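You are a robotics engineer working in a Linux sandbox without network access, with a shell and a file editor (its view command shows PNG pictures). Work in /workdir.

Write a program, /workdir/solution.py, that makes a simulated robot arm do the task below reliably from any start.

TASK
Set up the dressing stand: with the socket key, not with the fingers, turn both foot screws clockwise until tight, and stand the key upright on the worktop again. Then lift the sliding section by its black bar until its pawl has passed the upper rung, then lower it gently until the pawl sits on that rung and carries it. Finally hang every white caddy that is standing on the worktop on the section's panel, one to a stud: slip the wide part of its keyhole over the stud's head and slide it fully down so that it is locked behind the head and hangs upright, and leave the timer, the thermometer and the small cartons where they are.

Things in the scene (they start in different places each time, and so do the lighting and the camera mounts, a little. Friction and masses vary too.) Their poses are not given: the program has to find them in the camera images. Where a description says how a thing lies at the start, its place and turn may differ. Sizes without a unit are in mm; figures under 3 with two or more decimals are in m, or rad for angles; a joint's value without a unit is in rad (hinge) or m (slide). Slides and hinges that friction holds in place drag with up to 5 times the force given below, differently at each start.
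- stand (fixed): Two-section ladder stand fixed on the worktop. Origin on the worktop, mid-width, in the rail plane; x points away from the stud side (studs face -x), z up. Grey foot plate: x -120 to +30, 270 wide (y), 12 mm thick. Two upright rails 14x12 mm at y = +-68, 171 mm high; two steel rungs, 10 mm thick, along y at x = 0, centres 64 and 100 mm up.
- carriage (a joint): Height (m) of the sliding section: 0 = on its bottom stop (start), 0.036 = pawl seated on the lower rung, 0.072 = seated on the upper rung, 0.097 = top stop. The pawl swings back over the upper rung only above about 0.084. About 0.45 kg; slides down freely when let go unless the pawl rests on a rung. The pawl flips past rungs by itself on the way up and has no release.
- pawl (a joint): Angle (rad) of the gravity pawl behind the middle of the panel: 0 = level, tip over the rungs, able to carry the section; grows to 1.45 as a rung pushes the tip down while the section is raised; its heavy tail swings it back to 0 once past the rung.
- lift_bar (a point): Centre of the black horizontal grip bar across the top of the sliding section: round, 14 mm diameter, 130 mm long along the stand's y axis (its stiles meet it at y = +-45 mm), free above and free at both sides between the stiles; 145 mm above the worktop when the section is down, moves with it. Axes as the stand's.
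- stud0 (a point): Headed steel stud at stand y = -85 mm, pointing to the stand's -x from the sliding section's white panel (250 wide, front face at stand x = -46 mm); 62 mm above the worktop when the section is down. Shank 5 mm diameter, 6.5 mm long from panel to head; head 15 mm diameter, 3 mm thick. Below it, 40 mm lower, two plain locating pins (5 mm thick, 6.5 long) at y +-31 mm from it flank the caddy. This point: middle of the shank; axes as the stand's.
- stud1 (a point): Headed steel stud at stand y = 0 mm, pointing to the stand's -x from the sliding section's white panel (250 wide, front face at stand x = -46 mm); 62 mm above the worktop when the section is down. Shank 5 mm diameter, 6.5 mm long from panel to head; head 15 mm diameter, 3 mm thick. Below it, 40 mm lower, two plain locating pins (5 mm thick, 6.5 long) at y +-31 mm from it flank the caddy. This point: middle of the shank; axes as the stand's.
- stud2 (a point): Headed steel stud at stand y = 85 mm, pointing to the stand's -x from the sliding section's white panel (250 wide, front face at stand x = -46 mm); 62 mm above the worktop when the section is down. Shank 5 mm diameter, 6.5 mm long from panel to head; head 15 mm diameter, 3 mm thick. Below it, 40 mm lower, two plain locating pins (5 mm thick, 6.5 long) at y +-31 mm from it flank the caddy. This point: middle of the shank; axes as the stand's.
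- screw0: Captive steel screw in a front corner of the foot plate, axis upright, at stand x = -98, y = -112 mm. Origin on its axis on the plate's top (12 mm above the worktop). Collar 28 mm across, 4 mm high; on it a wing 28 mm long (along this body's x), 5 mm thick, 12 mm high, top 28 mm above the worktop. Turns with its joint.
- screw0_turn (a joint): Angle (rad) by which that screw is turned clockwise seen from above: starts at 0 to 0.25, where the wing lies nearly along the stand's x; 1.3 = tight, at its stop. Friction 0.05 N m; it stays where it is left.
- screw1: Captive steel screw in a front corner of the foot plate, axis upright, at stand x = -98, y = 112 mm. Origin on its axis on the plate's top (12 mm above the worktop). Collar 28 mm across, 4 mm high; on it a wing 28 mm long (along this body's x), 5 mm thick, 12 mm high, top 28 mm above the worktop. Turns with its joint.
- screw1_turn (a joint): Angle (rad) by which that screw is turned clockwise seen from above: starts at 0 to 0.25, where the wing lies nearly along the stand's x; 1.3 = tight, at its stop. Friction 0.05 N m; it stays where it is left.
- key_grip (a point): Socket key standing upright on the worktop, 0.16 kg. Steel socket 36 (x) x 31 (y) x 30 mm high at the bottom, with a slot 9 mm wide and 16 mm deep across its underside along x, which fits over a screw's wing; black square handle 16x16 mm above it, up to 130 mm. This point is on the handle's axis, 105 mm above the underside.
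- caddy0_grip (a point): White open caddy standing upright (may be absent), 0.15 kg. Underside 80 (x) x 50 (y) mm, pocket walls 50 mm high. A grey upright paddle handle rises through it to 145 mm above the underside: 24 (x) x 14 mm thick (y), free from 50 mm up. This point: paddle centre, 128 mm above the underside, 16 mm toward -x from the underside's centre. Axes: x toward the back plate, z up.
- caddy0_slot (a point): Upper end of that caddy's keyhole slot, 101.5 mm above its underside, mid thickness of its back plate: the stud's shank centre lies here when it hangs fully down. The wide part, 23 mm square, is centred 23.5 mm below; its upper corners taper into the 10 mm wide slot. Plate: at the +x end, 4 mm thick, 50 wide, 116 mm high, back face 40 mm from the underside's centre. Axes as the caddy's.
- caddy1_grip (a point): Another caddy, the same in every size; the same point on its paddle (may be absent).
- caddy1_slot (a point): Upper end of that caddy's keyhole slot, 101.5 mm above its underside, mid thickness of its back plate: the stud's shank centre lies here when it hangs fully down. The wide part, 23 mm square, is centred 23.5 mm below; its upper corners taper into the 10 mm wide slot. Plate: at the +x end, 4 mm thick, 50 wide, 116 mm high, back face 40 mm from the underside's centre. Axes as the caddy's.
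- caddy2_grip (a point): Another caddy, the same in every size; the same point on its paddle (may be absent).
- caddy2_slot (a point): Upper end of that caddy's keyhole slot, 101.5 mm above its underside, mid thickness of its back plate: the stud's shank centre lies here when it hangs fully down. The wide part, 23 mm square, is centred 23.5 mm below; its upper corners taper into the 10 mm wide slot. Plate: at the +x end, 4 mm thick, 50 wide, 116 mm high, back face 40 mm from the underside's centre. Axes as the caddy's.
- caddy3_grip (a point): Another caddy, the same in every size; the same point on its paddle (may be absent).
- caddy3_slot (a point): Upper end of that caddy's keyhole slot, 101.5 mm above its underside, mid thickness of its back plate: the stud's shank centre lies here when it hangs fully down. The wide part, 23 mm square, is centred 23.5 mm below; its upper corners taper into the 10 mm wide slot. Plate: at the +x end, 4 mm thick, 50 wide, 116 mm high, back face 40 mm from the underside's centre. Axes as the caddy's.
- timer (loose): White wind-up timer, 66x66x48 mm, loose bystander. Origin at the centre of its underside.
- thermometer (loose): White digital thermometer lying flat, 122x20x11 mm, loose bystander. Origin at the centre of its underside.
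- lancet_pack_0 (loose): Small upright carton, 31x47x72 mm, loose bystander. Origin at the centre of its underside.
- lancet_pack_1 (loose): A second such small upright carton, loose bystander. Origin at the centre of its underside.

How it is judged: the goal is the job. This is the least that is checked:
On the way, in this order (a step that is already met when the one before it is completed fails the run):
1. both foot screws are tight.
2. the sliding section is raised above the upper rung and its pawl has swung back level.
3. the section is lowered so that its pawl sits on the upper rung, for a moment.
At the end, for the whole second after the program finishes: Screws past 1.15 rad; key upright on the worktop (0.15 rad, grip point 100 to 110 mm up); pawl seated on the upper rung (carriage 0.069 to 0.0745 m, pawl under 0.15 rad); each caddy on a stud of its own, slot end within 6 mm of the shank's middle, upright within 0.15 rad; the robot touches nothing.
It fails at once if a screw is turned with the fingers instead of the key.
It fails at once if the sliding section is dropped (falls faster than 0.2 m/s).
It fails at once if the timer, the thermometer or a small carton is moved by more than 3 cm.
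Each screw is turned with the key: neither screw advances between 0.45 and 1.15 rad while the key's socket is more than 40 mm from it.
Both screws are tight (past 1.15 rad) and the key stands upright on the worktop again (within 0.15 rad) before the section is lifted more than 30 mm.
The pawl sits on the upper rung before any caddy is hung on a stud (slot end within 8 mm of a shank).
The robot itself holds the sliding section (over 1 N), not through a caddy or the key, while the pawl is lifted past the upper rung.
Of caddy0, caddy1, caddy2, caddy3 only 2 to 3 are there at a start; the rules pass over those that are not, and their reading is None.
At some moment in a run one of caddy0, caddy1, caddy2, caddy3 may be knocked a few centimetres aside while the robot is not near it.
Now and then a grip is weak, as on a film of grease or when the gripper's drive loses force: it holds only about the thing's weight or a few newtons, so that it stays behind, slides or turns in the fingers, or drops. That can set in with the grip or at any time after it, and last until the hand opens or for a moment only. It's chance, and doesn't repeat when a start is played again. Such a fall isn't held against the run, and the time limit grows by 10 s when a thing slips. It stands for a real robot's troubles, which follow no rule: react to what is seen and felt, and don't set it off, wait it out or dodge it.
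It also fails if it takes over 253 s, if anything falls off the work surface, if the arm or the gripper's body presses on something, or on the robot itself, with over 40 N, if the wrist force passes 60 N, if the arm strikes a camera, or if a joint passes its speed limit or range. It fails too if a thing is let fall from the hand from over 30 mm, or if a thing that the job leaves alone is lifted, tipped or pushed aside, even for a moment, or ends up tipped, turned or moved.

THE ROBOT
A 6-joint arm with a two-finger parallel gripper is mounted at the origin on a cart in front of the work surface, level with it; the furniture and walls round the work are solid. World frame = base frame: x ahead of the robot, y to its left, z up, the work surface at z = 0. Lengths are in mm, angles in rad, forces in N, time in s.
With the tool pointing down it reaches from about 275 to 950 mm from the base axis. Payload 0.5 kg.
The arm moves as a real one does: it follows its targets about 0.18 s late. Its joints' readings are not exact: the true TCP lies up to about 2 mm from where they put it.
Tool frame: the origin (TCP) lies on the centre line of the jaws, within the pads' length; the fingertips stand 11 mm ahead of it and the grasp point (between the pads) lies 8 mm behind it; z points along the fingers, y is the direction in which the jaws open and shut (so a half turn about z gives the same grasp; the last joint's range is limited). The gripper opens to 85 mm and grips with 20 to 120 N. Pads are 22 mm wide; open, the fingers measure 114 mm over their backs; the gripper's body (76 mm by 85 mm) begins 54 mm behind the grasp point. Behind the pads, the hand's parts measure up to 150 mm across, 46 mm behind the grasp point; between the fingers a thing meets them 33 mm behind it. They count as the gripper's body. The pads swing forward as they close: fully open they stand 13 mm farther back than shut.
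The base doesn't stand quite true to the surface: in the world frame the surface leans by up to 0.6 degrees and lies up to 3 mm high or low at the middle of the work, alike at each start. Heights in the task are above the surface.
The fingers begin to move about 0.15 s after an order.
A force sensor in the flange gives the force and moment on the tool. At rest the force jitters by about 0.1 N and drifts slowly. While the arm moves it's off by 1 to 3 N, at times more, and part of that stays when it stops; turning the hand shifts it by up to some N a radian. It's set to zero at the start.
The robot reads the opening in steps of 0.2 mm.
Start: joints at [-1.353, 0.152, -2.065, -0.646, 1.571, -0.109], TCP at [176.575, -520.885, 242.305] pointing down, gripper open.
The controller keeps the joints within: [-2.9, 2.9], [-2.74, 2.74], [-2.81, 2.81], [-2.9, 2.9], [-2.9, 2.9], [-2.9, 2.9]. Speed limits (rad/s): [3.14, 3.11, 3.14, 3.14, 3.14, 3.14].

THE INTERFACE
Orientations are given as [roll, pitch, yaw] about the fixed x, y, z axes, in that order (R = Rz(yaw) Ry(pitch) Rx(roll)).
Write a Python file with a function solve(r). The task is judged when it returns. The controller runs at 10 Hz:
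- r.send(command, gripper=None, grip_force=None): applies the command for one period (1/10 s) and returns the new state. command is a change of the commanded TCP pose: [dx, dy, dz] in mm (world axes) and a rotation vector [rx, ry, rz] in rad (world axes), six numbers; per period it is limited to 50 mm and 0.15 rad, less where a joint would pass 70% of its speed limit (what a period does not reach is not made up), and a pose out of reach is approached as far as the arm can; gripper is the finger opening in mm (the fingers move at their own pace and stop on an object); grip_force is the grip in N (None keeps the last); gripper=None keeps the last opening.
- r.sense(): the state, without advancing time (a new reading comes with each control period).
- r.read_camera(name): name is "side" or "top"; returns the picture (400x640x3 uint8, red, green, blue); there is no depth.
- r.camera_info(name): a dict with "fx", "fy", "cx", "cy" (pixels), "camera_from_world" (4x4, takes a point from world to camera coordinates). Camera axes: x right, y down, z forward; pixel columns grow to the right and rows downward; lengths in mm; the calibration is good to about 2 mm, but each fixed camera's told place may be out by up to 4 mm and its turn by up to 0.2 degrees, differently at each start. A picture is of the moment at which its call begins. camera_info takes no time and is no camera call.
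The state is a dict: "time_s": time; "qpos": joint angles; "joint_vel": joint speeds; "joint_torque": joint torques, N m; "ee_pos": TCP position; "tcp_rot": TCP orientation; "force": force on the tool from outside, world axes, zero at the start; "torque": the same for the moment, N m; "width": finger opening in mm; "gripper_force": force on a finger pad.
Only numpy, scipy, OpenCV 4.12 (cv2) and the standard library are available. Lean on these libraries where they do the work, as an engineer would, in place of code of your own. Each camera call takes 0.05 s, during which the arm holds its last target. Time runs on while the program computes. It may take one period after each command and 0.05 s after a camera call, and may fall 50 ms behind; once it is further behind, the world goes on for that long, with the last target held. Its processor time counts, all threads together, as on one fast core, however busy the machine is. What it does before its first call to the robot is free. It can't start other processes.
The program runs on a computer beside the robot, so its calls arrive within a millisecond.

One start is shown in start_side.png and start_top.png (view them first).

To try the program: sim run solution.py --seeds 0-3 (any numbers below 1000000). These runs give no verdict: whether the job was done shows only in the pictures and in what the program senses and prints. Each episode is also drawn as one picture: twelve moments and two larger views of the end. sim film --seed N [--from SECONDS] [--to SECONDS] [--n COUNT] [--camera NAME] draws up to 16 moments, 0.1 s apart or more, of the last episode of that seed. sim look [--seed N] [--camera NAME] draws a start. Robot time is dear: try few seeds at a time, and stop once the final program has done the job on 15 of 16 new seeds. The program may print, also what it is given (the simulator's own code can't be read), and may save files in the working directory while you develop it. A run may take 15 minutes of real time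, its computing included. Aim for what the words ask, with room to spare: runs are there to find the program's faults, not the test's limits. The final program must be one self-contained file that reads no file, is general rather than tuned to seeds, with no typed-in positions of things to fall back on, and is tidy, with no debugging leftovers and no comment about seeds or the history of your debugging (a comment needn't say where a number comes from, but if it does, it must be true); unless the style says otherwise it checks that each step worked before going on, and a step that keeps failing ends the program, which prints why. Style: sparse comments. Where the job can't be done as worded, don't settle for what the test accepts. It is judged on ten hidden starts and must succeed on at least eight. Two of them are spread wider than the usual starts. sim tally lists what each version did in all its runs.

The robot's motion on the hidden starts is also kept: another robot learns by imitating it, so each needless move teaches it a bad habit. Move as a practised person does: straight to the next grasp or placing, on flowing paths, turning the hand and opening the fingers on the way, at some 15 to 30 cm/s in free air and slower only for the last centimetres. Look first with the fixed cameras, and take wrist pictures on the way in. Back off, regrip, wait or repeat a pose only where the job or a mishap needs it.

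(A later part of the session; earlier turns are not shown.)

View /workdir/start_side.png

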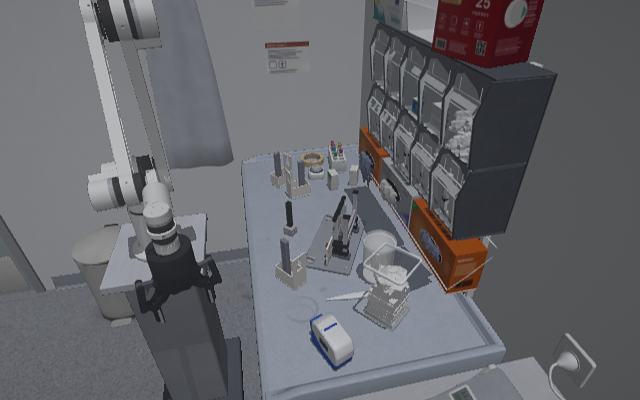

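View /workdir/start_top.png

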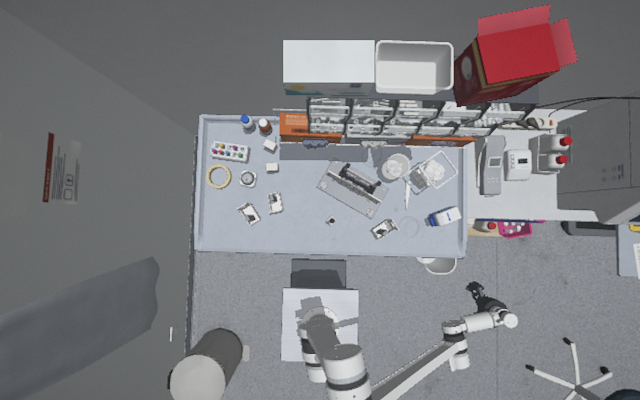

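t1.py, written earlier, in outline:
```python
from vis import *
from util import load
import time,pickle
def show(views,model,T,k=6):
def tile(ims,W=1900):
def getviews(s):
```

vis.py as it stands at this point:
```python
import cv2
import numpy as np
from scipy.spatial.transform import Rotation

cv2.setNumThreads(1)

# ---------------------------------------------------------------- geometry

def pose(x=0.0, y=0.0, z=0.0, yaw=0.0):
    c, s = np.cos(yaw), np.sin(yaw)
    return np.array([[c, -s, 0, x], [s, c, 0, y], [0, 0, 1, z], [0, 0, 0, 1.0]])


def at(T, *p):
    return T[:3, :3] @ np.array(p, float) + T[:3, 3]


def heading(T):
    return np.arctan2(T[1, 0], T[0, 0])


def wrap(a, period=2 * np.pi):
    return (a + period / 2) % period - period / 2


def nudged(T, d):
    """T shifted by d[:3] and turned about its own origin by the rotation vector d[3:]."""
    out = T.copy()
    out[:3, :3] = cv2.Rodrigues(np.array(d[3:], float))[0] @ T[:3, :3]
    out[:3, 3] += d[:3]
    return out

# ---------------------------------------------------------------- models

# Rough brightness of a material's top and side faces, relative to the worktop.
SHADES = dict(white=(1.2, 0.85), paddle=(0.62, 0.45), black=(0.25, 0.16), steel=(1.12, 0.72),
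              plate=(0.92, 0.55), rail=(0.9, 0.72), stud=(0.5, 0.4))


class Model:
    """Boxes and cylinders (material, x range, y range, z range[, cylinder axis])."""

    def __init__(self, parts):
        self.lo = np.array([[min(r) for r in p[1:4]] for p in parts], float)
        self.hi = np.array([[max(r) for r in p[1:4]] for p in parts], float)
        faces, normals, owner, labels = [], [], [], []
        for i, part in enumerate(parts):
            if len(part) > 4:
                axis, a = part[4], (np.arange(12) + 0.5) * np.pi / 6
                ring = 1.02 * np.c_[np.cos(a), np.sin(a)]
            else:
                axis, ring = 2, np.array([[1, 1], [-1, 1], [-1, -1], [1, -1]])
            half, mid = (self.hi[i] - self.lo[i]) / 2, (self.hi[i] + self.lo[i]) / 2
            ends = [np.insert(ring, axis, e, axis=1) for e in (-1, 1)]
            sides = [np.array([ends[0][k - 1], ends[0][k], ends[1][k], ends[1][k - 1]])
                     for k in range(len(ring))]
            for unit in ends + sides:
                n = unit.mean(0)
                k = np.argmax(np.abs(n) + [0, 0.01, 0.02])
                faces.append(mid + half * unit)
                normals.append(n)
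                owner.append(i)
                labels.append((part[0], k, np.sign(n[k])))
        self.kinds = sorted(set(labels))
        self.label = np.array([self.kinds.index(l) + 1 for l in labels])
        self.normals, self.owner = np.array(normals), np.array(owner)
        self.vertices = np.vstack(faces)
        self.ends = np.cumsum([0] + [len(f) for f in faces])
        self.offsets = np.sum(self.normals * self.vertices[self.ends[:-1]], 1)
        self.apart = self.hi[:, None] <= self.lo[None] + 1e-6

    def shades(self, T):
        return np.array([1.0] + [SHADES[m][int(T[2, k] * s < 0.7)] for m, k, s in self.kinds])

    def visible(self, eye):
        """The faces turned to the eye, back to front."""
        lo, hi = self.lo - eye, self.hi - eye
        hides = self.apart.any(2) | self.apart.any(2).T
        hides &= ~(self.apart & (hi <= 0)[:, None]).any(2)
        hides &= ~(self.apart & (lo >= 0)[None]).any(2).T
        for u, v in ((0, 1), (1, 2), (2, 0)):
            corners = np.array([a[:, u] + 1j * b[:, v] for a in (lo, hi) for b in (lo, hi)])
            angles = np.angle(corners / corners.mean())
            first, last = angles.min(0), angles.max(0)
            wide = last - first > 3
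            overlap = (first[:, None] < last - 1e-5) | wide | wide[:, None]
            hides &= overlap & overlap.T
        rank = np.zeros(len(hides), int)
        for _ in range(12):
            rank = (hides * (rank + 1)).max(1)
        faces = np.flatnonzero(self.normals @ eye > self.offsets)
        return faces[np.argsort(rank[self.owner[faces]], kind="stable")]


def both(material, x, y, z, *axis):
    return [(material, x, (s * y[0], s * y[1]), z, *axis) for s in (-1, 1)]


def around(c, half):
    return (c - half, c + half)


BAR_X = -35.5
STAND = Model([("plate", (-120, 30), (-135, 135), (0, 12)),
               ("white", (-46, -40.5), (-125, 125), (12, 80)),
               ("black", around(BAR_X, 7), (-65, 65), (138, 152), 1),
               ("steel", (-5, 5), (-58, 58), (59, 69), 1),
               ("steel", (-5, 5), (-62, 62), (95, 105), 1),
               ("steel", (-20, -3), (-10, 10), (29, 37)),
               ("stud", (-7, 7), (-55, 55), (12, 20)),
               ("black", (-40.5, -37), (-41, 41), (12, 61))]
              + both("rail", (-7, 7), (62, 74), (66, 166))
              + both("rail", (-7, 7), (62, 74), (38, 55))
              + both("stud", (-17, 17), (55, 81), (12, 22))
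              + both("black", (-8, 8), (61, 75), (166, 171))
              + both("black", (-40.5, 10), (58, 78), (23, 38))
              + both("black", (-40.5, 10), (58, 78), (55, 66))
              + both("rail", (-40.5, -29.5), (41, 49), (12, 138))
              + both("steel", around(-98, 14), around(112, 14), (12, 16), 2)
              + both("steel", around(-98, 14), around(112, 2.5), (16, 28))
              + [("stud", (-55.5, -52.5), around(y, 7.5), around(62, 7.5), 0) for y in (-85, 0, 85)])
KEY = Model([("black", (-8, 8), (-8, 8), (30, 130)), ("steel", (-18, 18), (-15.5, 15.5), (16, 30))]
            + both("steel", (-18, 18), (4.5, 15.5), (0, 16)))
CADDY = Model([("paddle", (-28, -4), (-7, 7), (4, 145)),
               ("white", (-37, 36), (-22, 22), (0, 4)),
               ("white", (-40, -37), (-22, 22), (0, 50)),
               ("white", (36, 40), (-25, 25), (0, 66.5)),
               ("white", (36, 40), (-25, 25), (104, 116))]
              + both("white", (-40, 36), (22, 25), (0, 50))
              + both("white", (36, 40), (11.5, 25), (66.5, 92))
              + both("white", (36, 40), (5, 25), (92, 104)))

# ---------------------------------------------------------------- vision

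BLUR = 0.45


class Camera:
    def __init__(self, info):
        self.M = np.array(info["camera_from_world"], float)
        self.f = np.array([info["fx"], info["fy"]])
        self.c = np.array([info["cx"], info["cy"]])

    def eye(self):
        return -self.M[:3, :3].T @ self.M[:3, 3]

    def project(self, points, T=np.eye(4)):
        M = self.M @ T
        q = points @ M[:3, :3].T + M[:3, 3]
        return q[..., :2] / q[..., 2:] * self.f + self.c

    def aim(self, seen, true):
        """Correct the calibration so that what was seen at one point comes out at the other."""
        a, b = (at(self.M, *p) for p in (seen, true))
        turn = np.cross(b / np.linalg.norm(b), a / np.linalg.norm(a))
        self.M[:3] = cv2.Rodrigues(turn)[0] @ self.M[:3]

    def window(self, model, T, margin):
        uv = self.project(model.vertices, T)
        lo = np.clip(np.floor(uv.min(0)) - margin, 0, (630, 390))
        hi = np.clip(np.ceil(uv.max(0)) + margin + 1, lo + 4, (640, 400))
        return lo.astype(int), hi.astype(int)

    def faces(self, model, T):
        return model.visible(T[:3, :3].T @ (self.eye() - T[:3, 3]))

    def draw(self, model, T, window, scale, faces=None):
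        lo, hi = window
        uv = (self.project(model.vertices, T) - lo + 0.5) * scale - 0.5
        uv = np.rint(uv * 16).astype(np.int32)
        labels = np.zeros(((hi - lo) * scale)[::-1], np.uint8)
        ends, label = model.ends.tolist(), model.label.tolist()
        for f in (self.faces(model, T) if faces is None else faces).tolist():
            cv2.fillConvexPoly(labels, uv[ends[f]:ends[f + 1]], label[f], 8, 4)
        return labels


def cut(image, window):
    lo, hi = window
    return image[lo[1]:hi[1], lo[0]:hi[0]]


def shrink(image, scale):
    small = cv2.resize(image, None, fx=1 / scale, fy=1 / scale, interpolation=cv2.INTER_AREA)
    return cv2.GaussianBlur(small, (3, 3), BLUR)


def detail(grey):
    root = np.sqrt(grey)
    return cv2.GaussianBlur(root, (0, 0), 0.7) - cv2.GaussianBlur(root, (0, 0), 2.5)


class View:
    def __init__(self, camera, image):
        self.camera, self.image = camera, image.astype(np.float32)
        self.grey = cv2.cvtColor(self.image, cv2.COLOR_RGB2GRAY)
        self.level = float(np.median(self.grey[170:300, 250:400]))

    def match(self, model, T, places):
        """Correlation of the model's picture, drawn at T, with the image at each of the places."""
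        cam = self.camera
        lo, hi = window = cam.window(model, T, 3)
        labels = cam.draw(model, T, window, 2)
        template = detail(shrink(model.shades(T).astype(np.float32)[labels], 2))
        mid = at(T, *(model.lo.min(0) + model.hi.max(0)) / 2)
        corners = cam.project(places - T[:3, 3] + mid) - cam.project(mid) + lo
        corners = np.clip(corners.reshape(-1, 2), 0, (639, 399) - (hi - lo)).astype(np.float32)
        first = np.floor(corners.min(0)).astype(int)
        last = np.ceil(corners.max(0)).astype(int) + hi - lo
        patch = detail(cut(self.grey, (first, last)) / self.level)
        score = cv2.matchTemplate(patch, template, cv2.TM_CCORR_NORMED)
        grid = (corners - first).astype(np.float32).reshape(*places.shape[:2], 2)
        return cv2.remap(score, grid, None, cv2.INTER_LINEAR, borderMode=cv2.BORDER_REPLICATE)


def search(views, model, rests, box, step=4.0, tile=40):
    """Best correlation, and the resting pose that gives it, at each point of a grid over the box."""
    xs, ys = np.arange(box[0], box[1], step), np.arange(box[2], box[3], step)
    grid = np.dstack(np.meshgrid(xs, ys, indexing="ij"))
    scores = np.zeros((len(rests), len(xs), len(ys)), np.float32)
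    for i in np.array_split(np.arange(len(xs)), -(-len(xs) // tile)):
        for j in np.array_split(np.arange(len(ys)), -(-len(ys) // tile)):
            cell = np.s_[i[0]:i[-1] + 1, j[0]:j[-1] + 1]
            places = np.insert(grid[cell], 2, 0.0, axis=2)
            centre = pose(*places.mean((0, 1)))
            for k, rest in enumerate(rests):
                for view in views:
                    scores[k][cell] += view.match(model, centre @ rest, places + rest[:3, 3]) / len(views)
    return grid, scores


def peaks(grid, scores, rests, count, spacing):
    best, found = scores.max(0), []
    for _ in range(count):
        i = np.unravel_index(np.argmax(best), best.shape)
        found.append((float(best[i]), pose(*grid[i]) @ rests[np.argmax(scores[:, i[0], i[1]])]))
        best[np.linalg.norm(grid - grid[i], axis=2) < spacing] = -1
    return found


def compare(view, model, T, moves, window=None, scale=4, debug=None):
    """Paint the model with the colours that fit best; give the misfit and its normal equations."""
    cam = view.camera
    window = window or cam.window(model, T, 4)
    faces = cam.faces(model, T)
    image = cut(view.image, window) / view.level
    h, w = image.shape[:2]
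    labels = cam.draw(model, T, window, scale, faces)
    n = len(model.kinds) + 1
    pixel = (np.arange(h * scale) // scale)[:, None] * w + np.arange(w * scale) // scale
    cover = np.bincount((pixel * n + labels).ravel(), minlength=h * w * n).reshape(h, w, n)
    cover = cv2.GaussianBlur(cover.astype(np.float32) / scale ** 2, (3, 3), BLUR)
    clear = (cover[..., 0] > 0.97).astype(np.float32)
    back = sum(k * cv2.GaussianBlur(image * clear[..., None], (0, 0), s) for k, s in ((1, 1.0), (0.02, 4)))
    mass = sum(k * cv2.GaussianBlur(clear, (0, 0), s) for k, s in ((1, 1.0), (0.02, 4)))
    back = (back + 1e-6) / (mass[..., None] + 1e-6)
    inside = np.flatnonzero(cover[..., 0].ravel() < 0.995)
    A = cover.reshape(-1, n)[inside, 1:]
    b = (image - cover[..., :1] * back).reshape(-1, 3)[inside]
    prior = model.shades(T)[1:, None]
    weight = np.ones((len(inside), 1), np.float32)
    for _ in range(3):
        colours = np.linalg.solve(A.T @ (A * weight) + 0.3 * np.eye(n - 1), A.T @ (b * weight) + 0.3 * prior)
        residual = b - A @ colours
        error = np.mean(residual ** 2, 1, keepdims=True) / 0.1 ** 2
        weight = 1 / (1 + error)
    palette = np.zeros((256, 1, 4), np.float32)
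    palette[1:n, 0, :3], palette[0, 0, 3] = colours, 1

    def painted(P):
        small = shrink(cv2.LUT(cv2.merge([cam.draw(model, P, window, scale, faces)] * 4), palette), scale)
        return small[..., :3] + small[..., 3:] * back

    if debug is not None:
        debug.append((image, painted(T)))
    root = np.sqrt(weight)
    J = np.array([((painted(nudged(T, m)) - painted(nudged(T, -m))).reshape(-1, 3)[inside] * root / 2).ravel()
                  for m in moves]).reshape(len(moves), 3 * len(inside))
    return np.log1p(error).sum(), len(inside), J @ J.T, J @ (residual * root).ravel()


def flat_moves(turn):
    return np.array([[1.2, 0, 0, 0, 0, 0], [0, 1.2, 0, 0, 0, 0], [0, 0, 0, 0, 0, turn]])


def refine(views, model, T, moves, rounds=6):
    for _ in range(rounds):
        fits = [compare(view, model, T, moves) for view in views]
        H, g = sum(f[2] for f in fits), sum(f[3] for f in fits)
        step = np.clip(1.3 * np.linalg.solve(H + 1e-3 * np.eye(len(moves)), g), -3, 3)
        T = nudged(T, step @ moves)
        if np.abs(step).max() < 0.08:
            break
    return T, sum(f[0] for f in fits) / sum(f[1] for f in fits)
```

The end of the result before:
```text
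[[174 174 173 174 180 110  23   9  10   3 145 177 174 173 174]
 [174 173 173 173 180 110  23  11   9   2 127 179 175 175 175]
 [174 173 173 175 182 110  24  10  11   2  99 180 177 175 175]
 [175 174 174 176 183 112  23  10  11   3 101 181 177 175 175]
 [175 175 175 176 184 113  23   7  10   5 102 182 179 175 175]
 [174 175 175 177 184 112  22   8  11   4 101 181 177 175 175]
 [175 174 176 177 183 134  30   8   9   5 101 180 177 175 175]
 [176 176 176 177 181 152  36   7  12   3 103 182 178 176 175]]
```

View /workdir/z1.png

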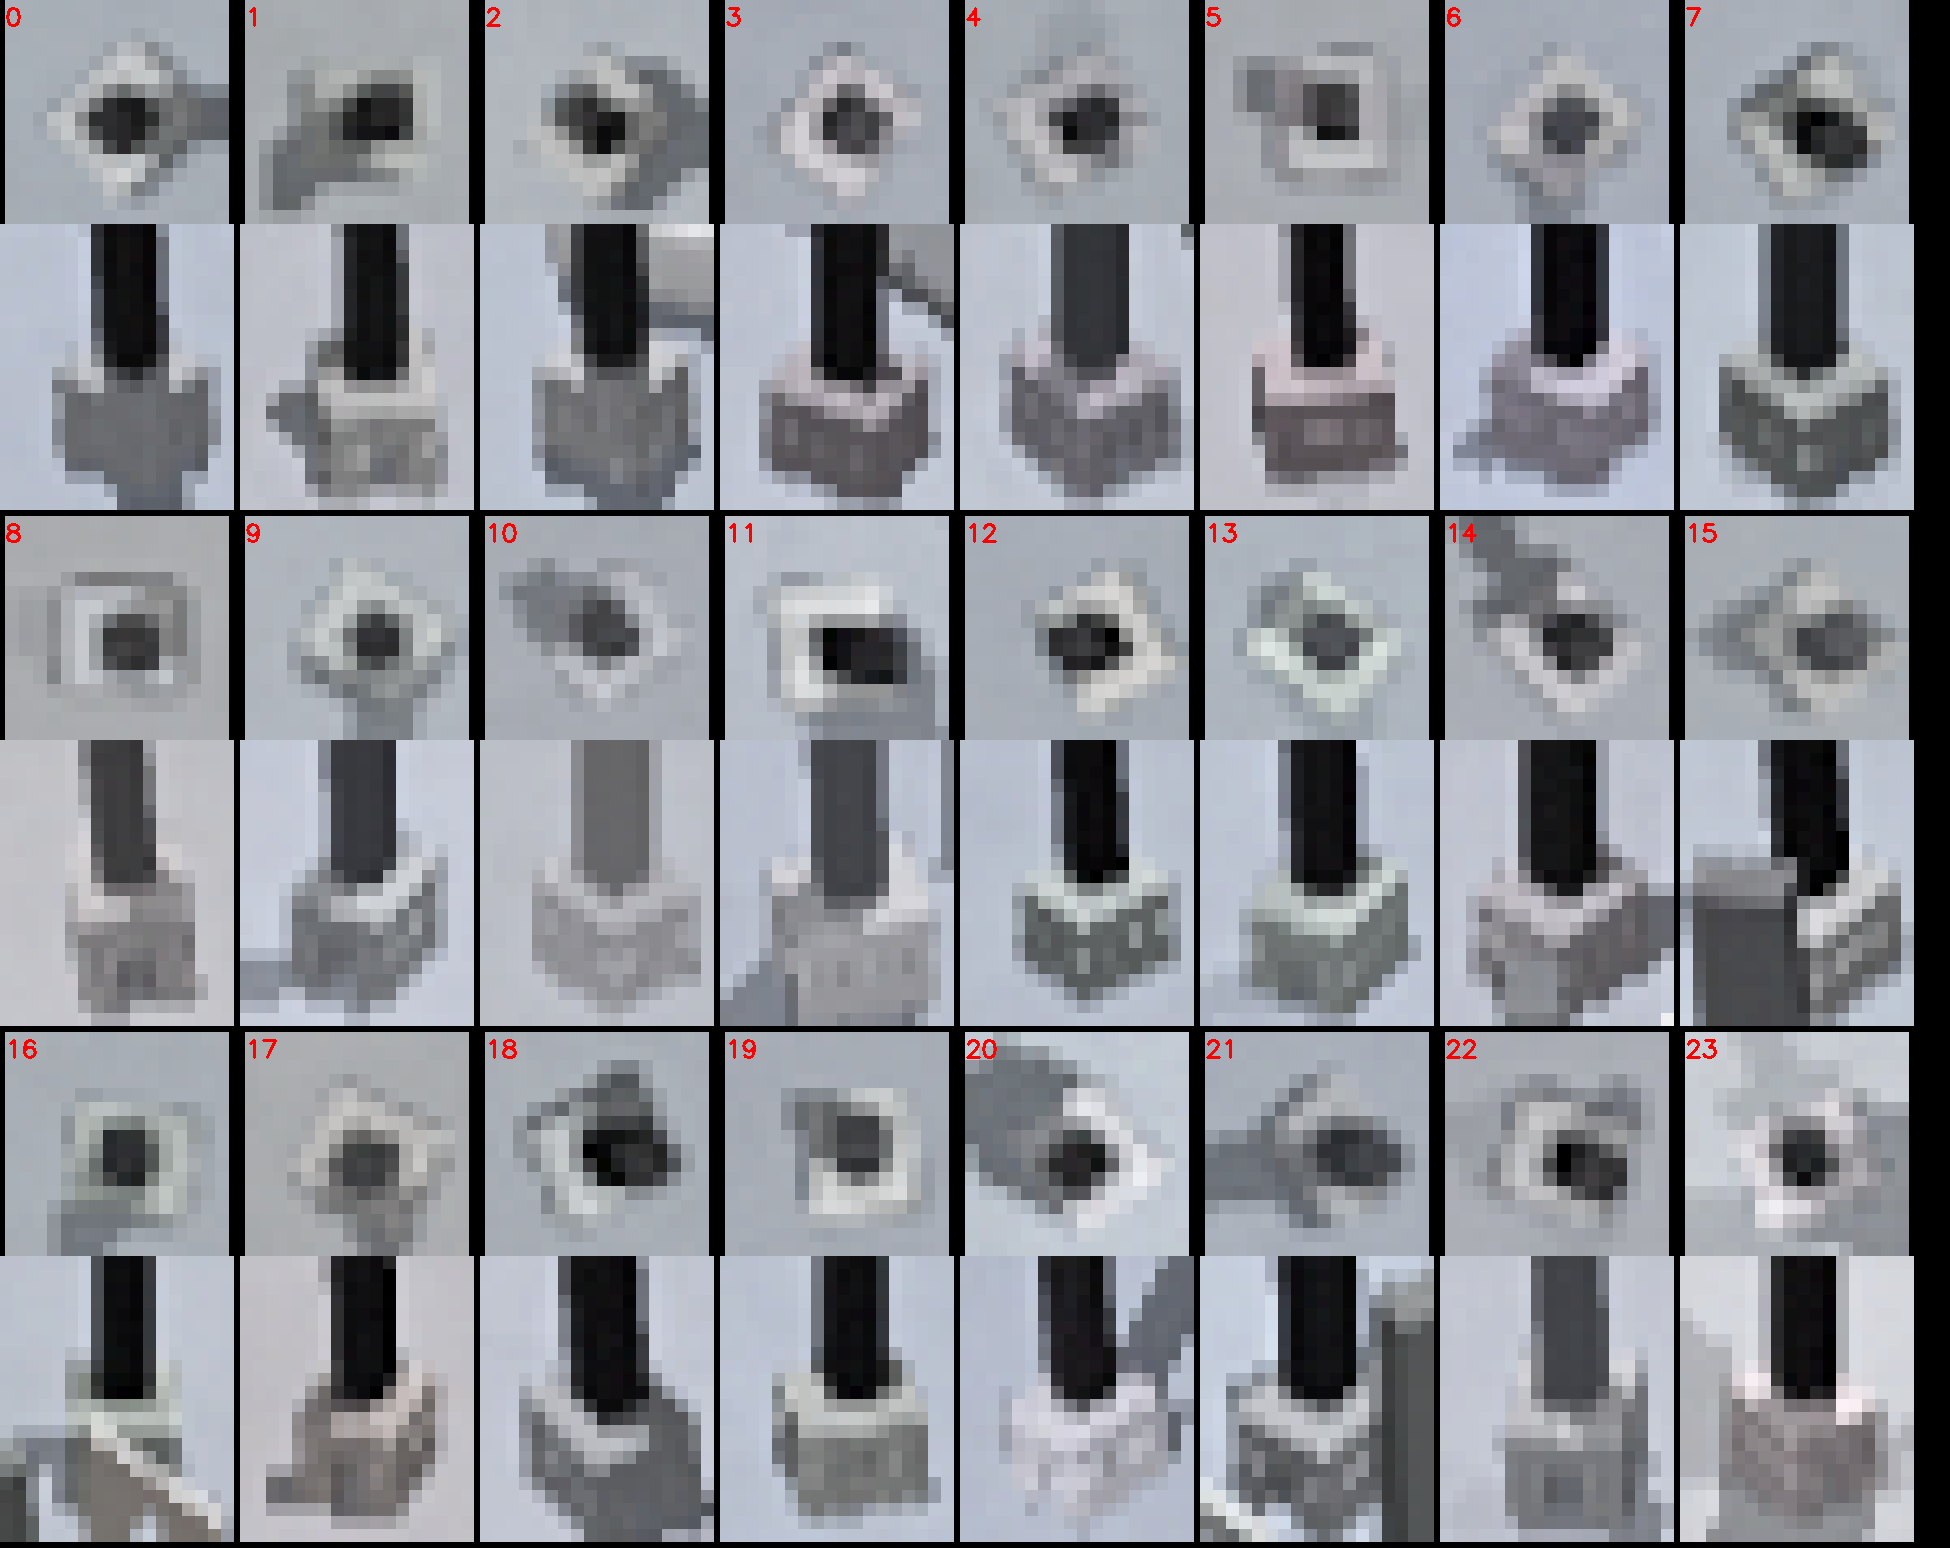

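```bash
cd /workdir; python3 - <<'E'
s=open('vis.py').read()
s=s.replace('''class Model:
    """Boxes and cylinders (material, x range, y range, z range[, cylinder axis])."""

    def __init__(self, parts):
''','''SQUARE = np.array([[1, 1], [-1, 1], [-1, -1], [1, -1]])
ROUND = 1.02 * np.array([[np.cos(a), np.sin(a)] for a in (np.arange(12) + 0.5) * np.pi / 6])


def bevelled(k):
    return np.array([[1, k], [k, 1], [-k, 1], [-1, k], [-1, -k], [-k, -1], [k, -1], [1, -k]])


class Model:
    """Prisms (material, x range, y range, z range[, axis, section]), drawn at `scale` samples a pixel."""

    def __init__(self, parts, scale=4):
        self.scale = scale
''')
a=s.index('            if len(part) > 4:');b=s.index('            half, mid =')
s=s[:a]+'            axis, ring = part[4:] or (2, SQUARE)\n'+s[b:]
s=s.replace('(138, 152), 1)','(138, 152), 1, ROUND)').replace('(59, 69), 1)','(59, 69), 1, ROUND)').replace('(95, 105), 1)','(95, 105), 1, ROUND)').replace('(12, 16), 2)','(12, 16), 2, ROUND)').replace('7.5), 0) for','7.5), 0, ROUND) for')
s=s.replace("def compare(view, model, T, moves, window=None, scale=4, debug=None):","def compare(view, model, T, moves, window=None, debug=None):").replace("    cam = view.camera\n    window = window or","    cam, scale = view.camera, model.scale\n    window = window or")
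s=s.replace("self.camera, self.image = camera, image.astype(np.float32)","self.camera, self.image = camera, cv2.GaussianBlur(image.astype(np.float32), (3, 3), BLUR)")
s=s.replace('BLUR = 0.45','BLUR = 0.5')
open('vis.py','w').write(s)
E
cat > fitk.py <<'E'
import vis
from t1 import *
from multiprocessing import Pool
R=pickle.load(open('all.pkl','rb'))
VV={}
for s in R:
    V=getviews(s)
    for v,o in zip(V,R[s][0]): v.camera=o.camera
    VV[s]=V
def km(g):
    return Model([("black", around(0,g['h']), around(0,g['h']), (g['z'], g['top']),2,bevelled(g['k'])), ("steel", around(0,g['x']), around(0,g['y']), (16, g['z'])),
     ("stud",around(0,g['x']-g['in']),(-4.5,4.5),(0,16))]+ both("steel", around(0,g['x']), (4.5, g['y']), (0, 16)),8)
def rf(a):
    s,g,K=a;m=km(g)
    r=[refine(VV[s],m,K@pose(yaw=y),flat_moves(0.08),8) for y in np.arange(6)*np.pi/6]
    r.sort(key=lambda k:k[1]);return r
def cost(a):
    g,P=a;m=km(g);c=0
    for s in P:
        for v in VV[s]:
            e,n,_,_=compare(v,m,P[s],[]);c+=e-0.15*n
    return c
g={'h':7.8,'z':30,'top':130,'k':0.55,'x':17.8,'y':15.3,'in':1}
P={s:R[s][2] for s in R}
with Pool(4) as p:
  for it in range(4):
    rr=p.map(rf,[(s,g,P[s]) for s in P]);P={s:r[0][0] for s,r in zip(P,rr)}
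    for k in g:
        if k=='in':continue
        st=0.05 if k=='k' else 0.25
        c=[dict(g,**{k:g[k]+d*st}) for d in (0,-1,1,-2,2) ]
        r=p.map(cost,[(x,P) for x in c]); g=c[int(np.argmin(r))]
    print(min(r),g)
ims=[]
for s,r in zip(P,rr):
    Kt,Ks=[refine([v],km(g),P[s],flat_moves(0.08))[0] for v in VV[s]]
    print(s,'stand %.2f'%heading(R[s][1]),' '.join('%.2f:%.3f'%(wrap(heading(T),np.pi),e) for T,e in r),(Ks-Kt)[:2,3].round(1),'%.2f'%wrap(heading(Ks)-heading(Kt)))
    ims+=show(VV[s],km(g),P[s],5)
cv2.imwrite('z1.png',tile(ims))
E
export OPENBLAS_NUM_THREADS=1; time python3 fitk.py
```

View /workdir/z1.png

```text
1919.390535263493 {'h': 7.8, 'z': 30.5, 'top': 129.5, 'k': 0.65, 'x': 17.3, 'y': 15.05, 'in': 1}
1786.2291048139796 {'h': 7.8, 'z': 31.0, 'top': 129.0, 'k': 0.65, 'x': 17.3, 'y': 14.55, 'in': 1}
1732.9818060882415 {'h': 7.8, 'z': 31.0, 'top': 128.5, 'k': 0.7000000000000001, 'x': 17.05, 'y': 14.55, 'in': 1}
1704.0828352207398 {'h': 7.8, 'z': 30.75, 'top': 128.0, 'k': 0.7000000000000001, 'x': 17.3, 'y': 14.8, 'in': 1}
0 stand 0.16 0.52:0.328 0.56:0.332 0.41:0.333 -0.66:0.361 -0.79:0.366 -1.02:0.386 [-0.8  0.5] 0.00
1 stand 0.01 -1.56:0.333 -0.02:0.356 1.34:0.382 -0.24:0.387 0.21:0.435 -0.93:0.568 [-0.2 -0.2] -0.39
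2 stand -0.62 -0.64:0.401 -0.63:0.402 0.71:0.416 0.42:0.424 0.35:0.431 -1.28:0.529 [-0.8  1. ] 0.02
3 stand 0.56 -0.61:0.276 -0.69:0.282 0.70:0.317 0.88:0.331 0.18:0.436 1.46:0.451 [-0.3 -1. ] 0.07
4 stand 0.11 -1.04:0.190 -1.04:0.190 -1.02:0.191 0.38:0.248 0.55:0.252 0.36:0.253 [ 0.3 -0.4] 0.10
5 stand -0.11 0.05:0.302 0.05:0.302 -0.19:0.345 1.31:0.365 -1.44:0.372 -1.54:0.392 [-2.   0.1] 0.07
6 stand 0.10 -0.62:0.301 -0.87:0.302 -0.71:0.307 0.87:0.311 0.73:0.316 1.01:0.337 [0.6 0.4] -0.08
7 stand -0.40 -0.97:0.237 -0.98:0.239 -0.90:0.240 0.59:0.290 0.66:0.295 0.45:0.313 [-0.6  0.2] -0.13
8 stand -0.20 1.48:0.259 1.50:0.262 1.55:0.264 -0.06:0.296 -0.05:0.297 -0.04:0.298 [-0.7  1.2] -0.01
9 stand 0.26 0.97:0.289 0.97:0.293 -0.47:0.333 -1.12:0.344 -1.32:0.373 0.32:0.394 [0.3 1.3] -0.15
10 stand -0.40 -0.96:0.155 -0.97:0.155 -0.79:0.160 0.55:0.185 0.55:0.186 0.52:0.190 [-1.9  0.9] -0.27
11 stand -0.19 0.12:0.245 -1.46:0.263 -1.34:0.267 1.35:0.307 -0.27:0.311 0.68:0.378 [ 0.2 -1.6] 0.00
12 stand -0.57 0.59:0.231 0.57:0.233 0.54:0.235 -0.90:0.278 -0.86:0.284 -1.12:0.325 [-0.9  1.1] -0.00
13 stand -0.00 0.84:0.254 0.88:0.266 0.80:0.272 -0.60:0.302 -0.54:0.310 -0.87:0.328 [-0.7 -0.2] -0.02
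14 stand 0.12 0.73:0.305 0.68:0.311 -0.96:0.321 -0.84:0.324 0.78:0.327 -0.78:0.343 [-0.6 -0.7] 0.02
15 stand 0.37 -0.93:0.361 -1.00:0.363 0.62:0.366 -1.05:0.367 0.62:0.368 0.50:0.406 [-0.7  3.4] 0.06
16 stand -0.16 1.36:0.355 1.53:0.360 1.29:0.376 -0.10:0.408 -0.14:0.421 -0.13:0.423 [-0.   2.7] 0.04
17 stand -0.00 1.07:0.292 1.08:0.296 -1.41:0.346 -1.31:0.354 -0.35:0.367 0.18:0.386 [ 1.1 -0. ] -0.18
18 stand -0.09 -1.15:0.375 -1.13:0.378 0.38:0.399 0.71:0.415 -0.44:0.501 1.21:0.501 [-1.7 -1.6] 0.01
19 stand -0.04 0.11:0.314 0.10:0.320 -1.35:0.333 -1.40:0.348 -0.40:0.379 1.17:0.391 [-1.7 -0. ] -0.02
20 stand 0.08 -0.90:0.309 0.60:0.310 -0.94:0.314 -0.81:0.314 0.60:0.315 0.68:0.328 [1.1 1. ] -0.24
21 stand 0.05 0.68:0.478 0.54:0.489 0.95:0.509 -0.97:0.515 -0.59:0.521 -1.24:0.524 [-1.3  1.4] 0.24
22 stand -0.10 1.25:0.210 1.28:0.211 -0.21:0.287 0.04:0.324 -1.47:0.361 -0.88:0.448 [-0.4  0.1] 0.04
23 stand -0.11 -1.00:0.288 0.34:0.317 -0.61:0.334 0.87:0.364 0.12:0.382 -1.39:0.402 [-0.4  2.2] -0.12

real	0m12.603s
user	0m37.547s
sys	0m0.486s
```

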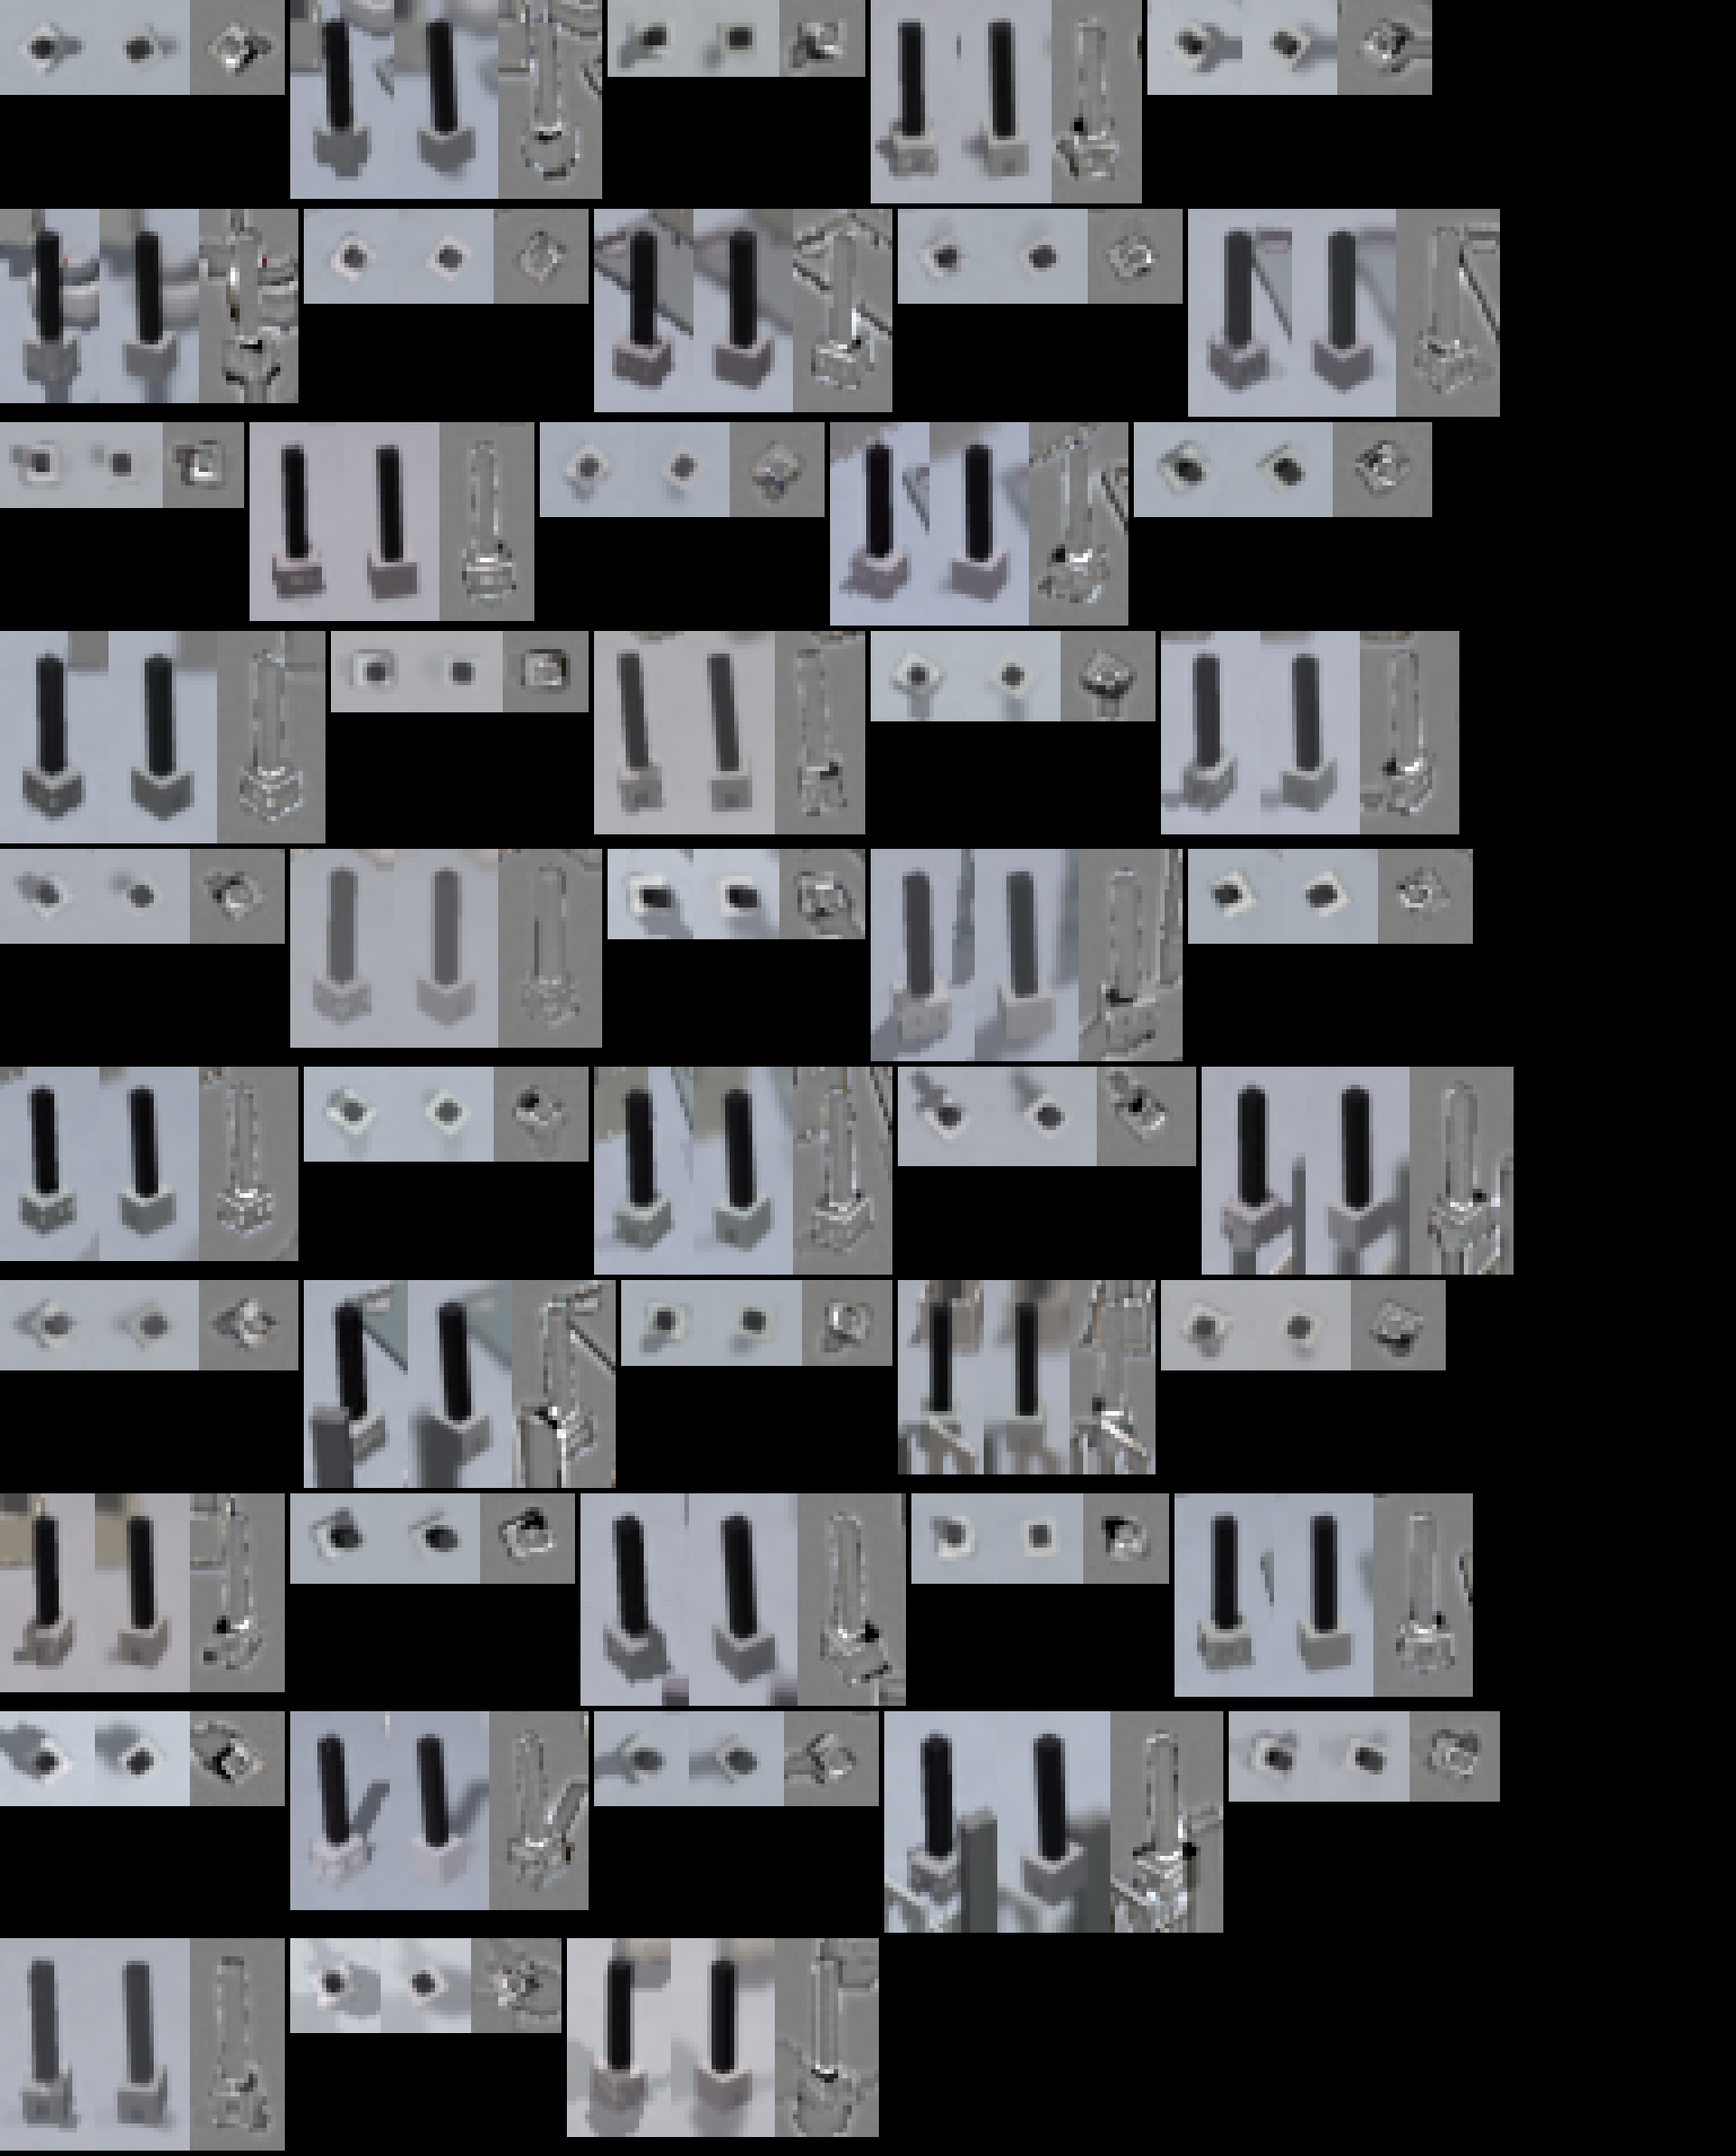

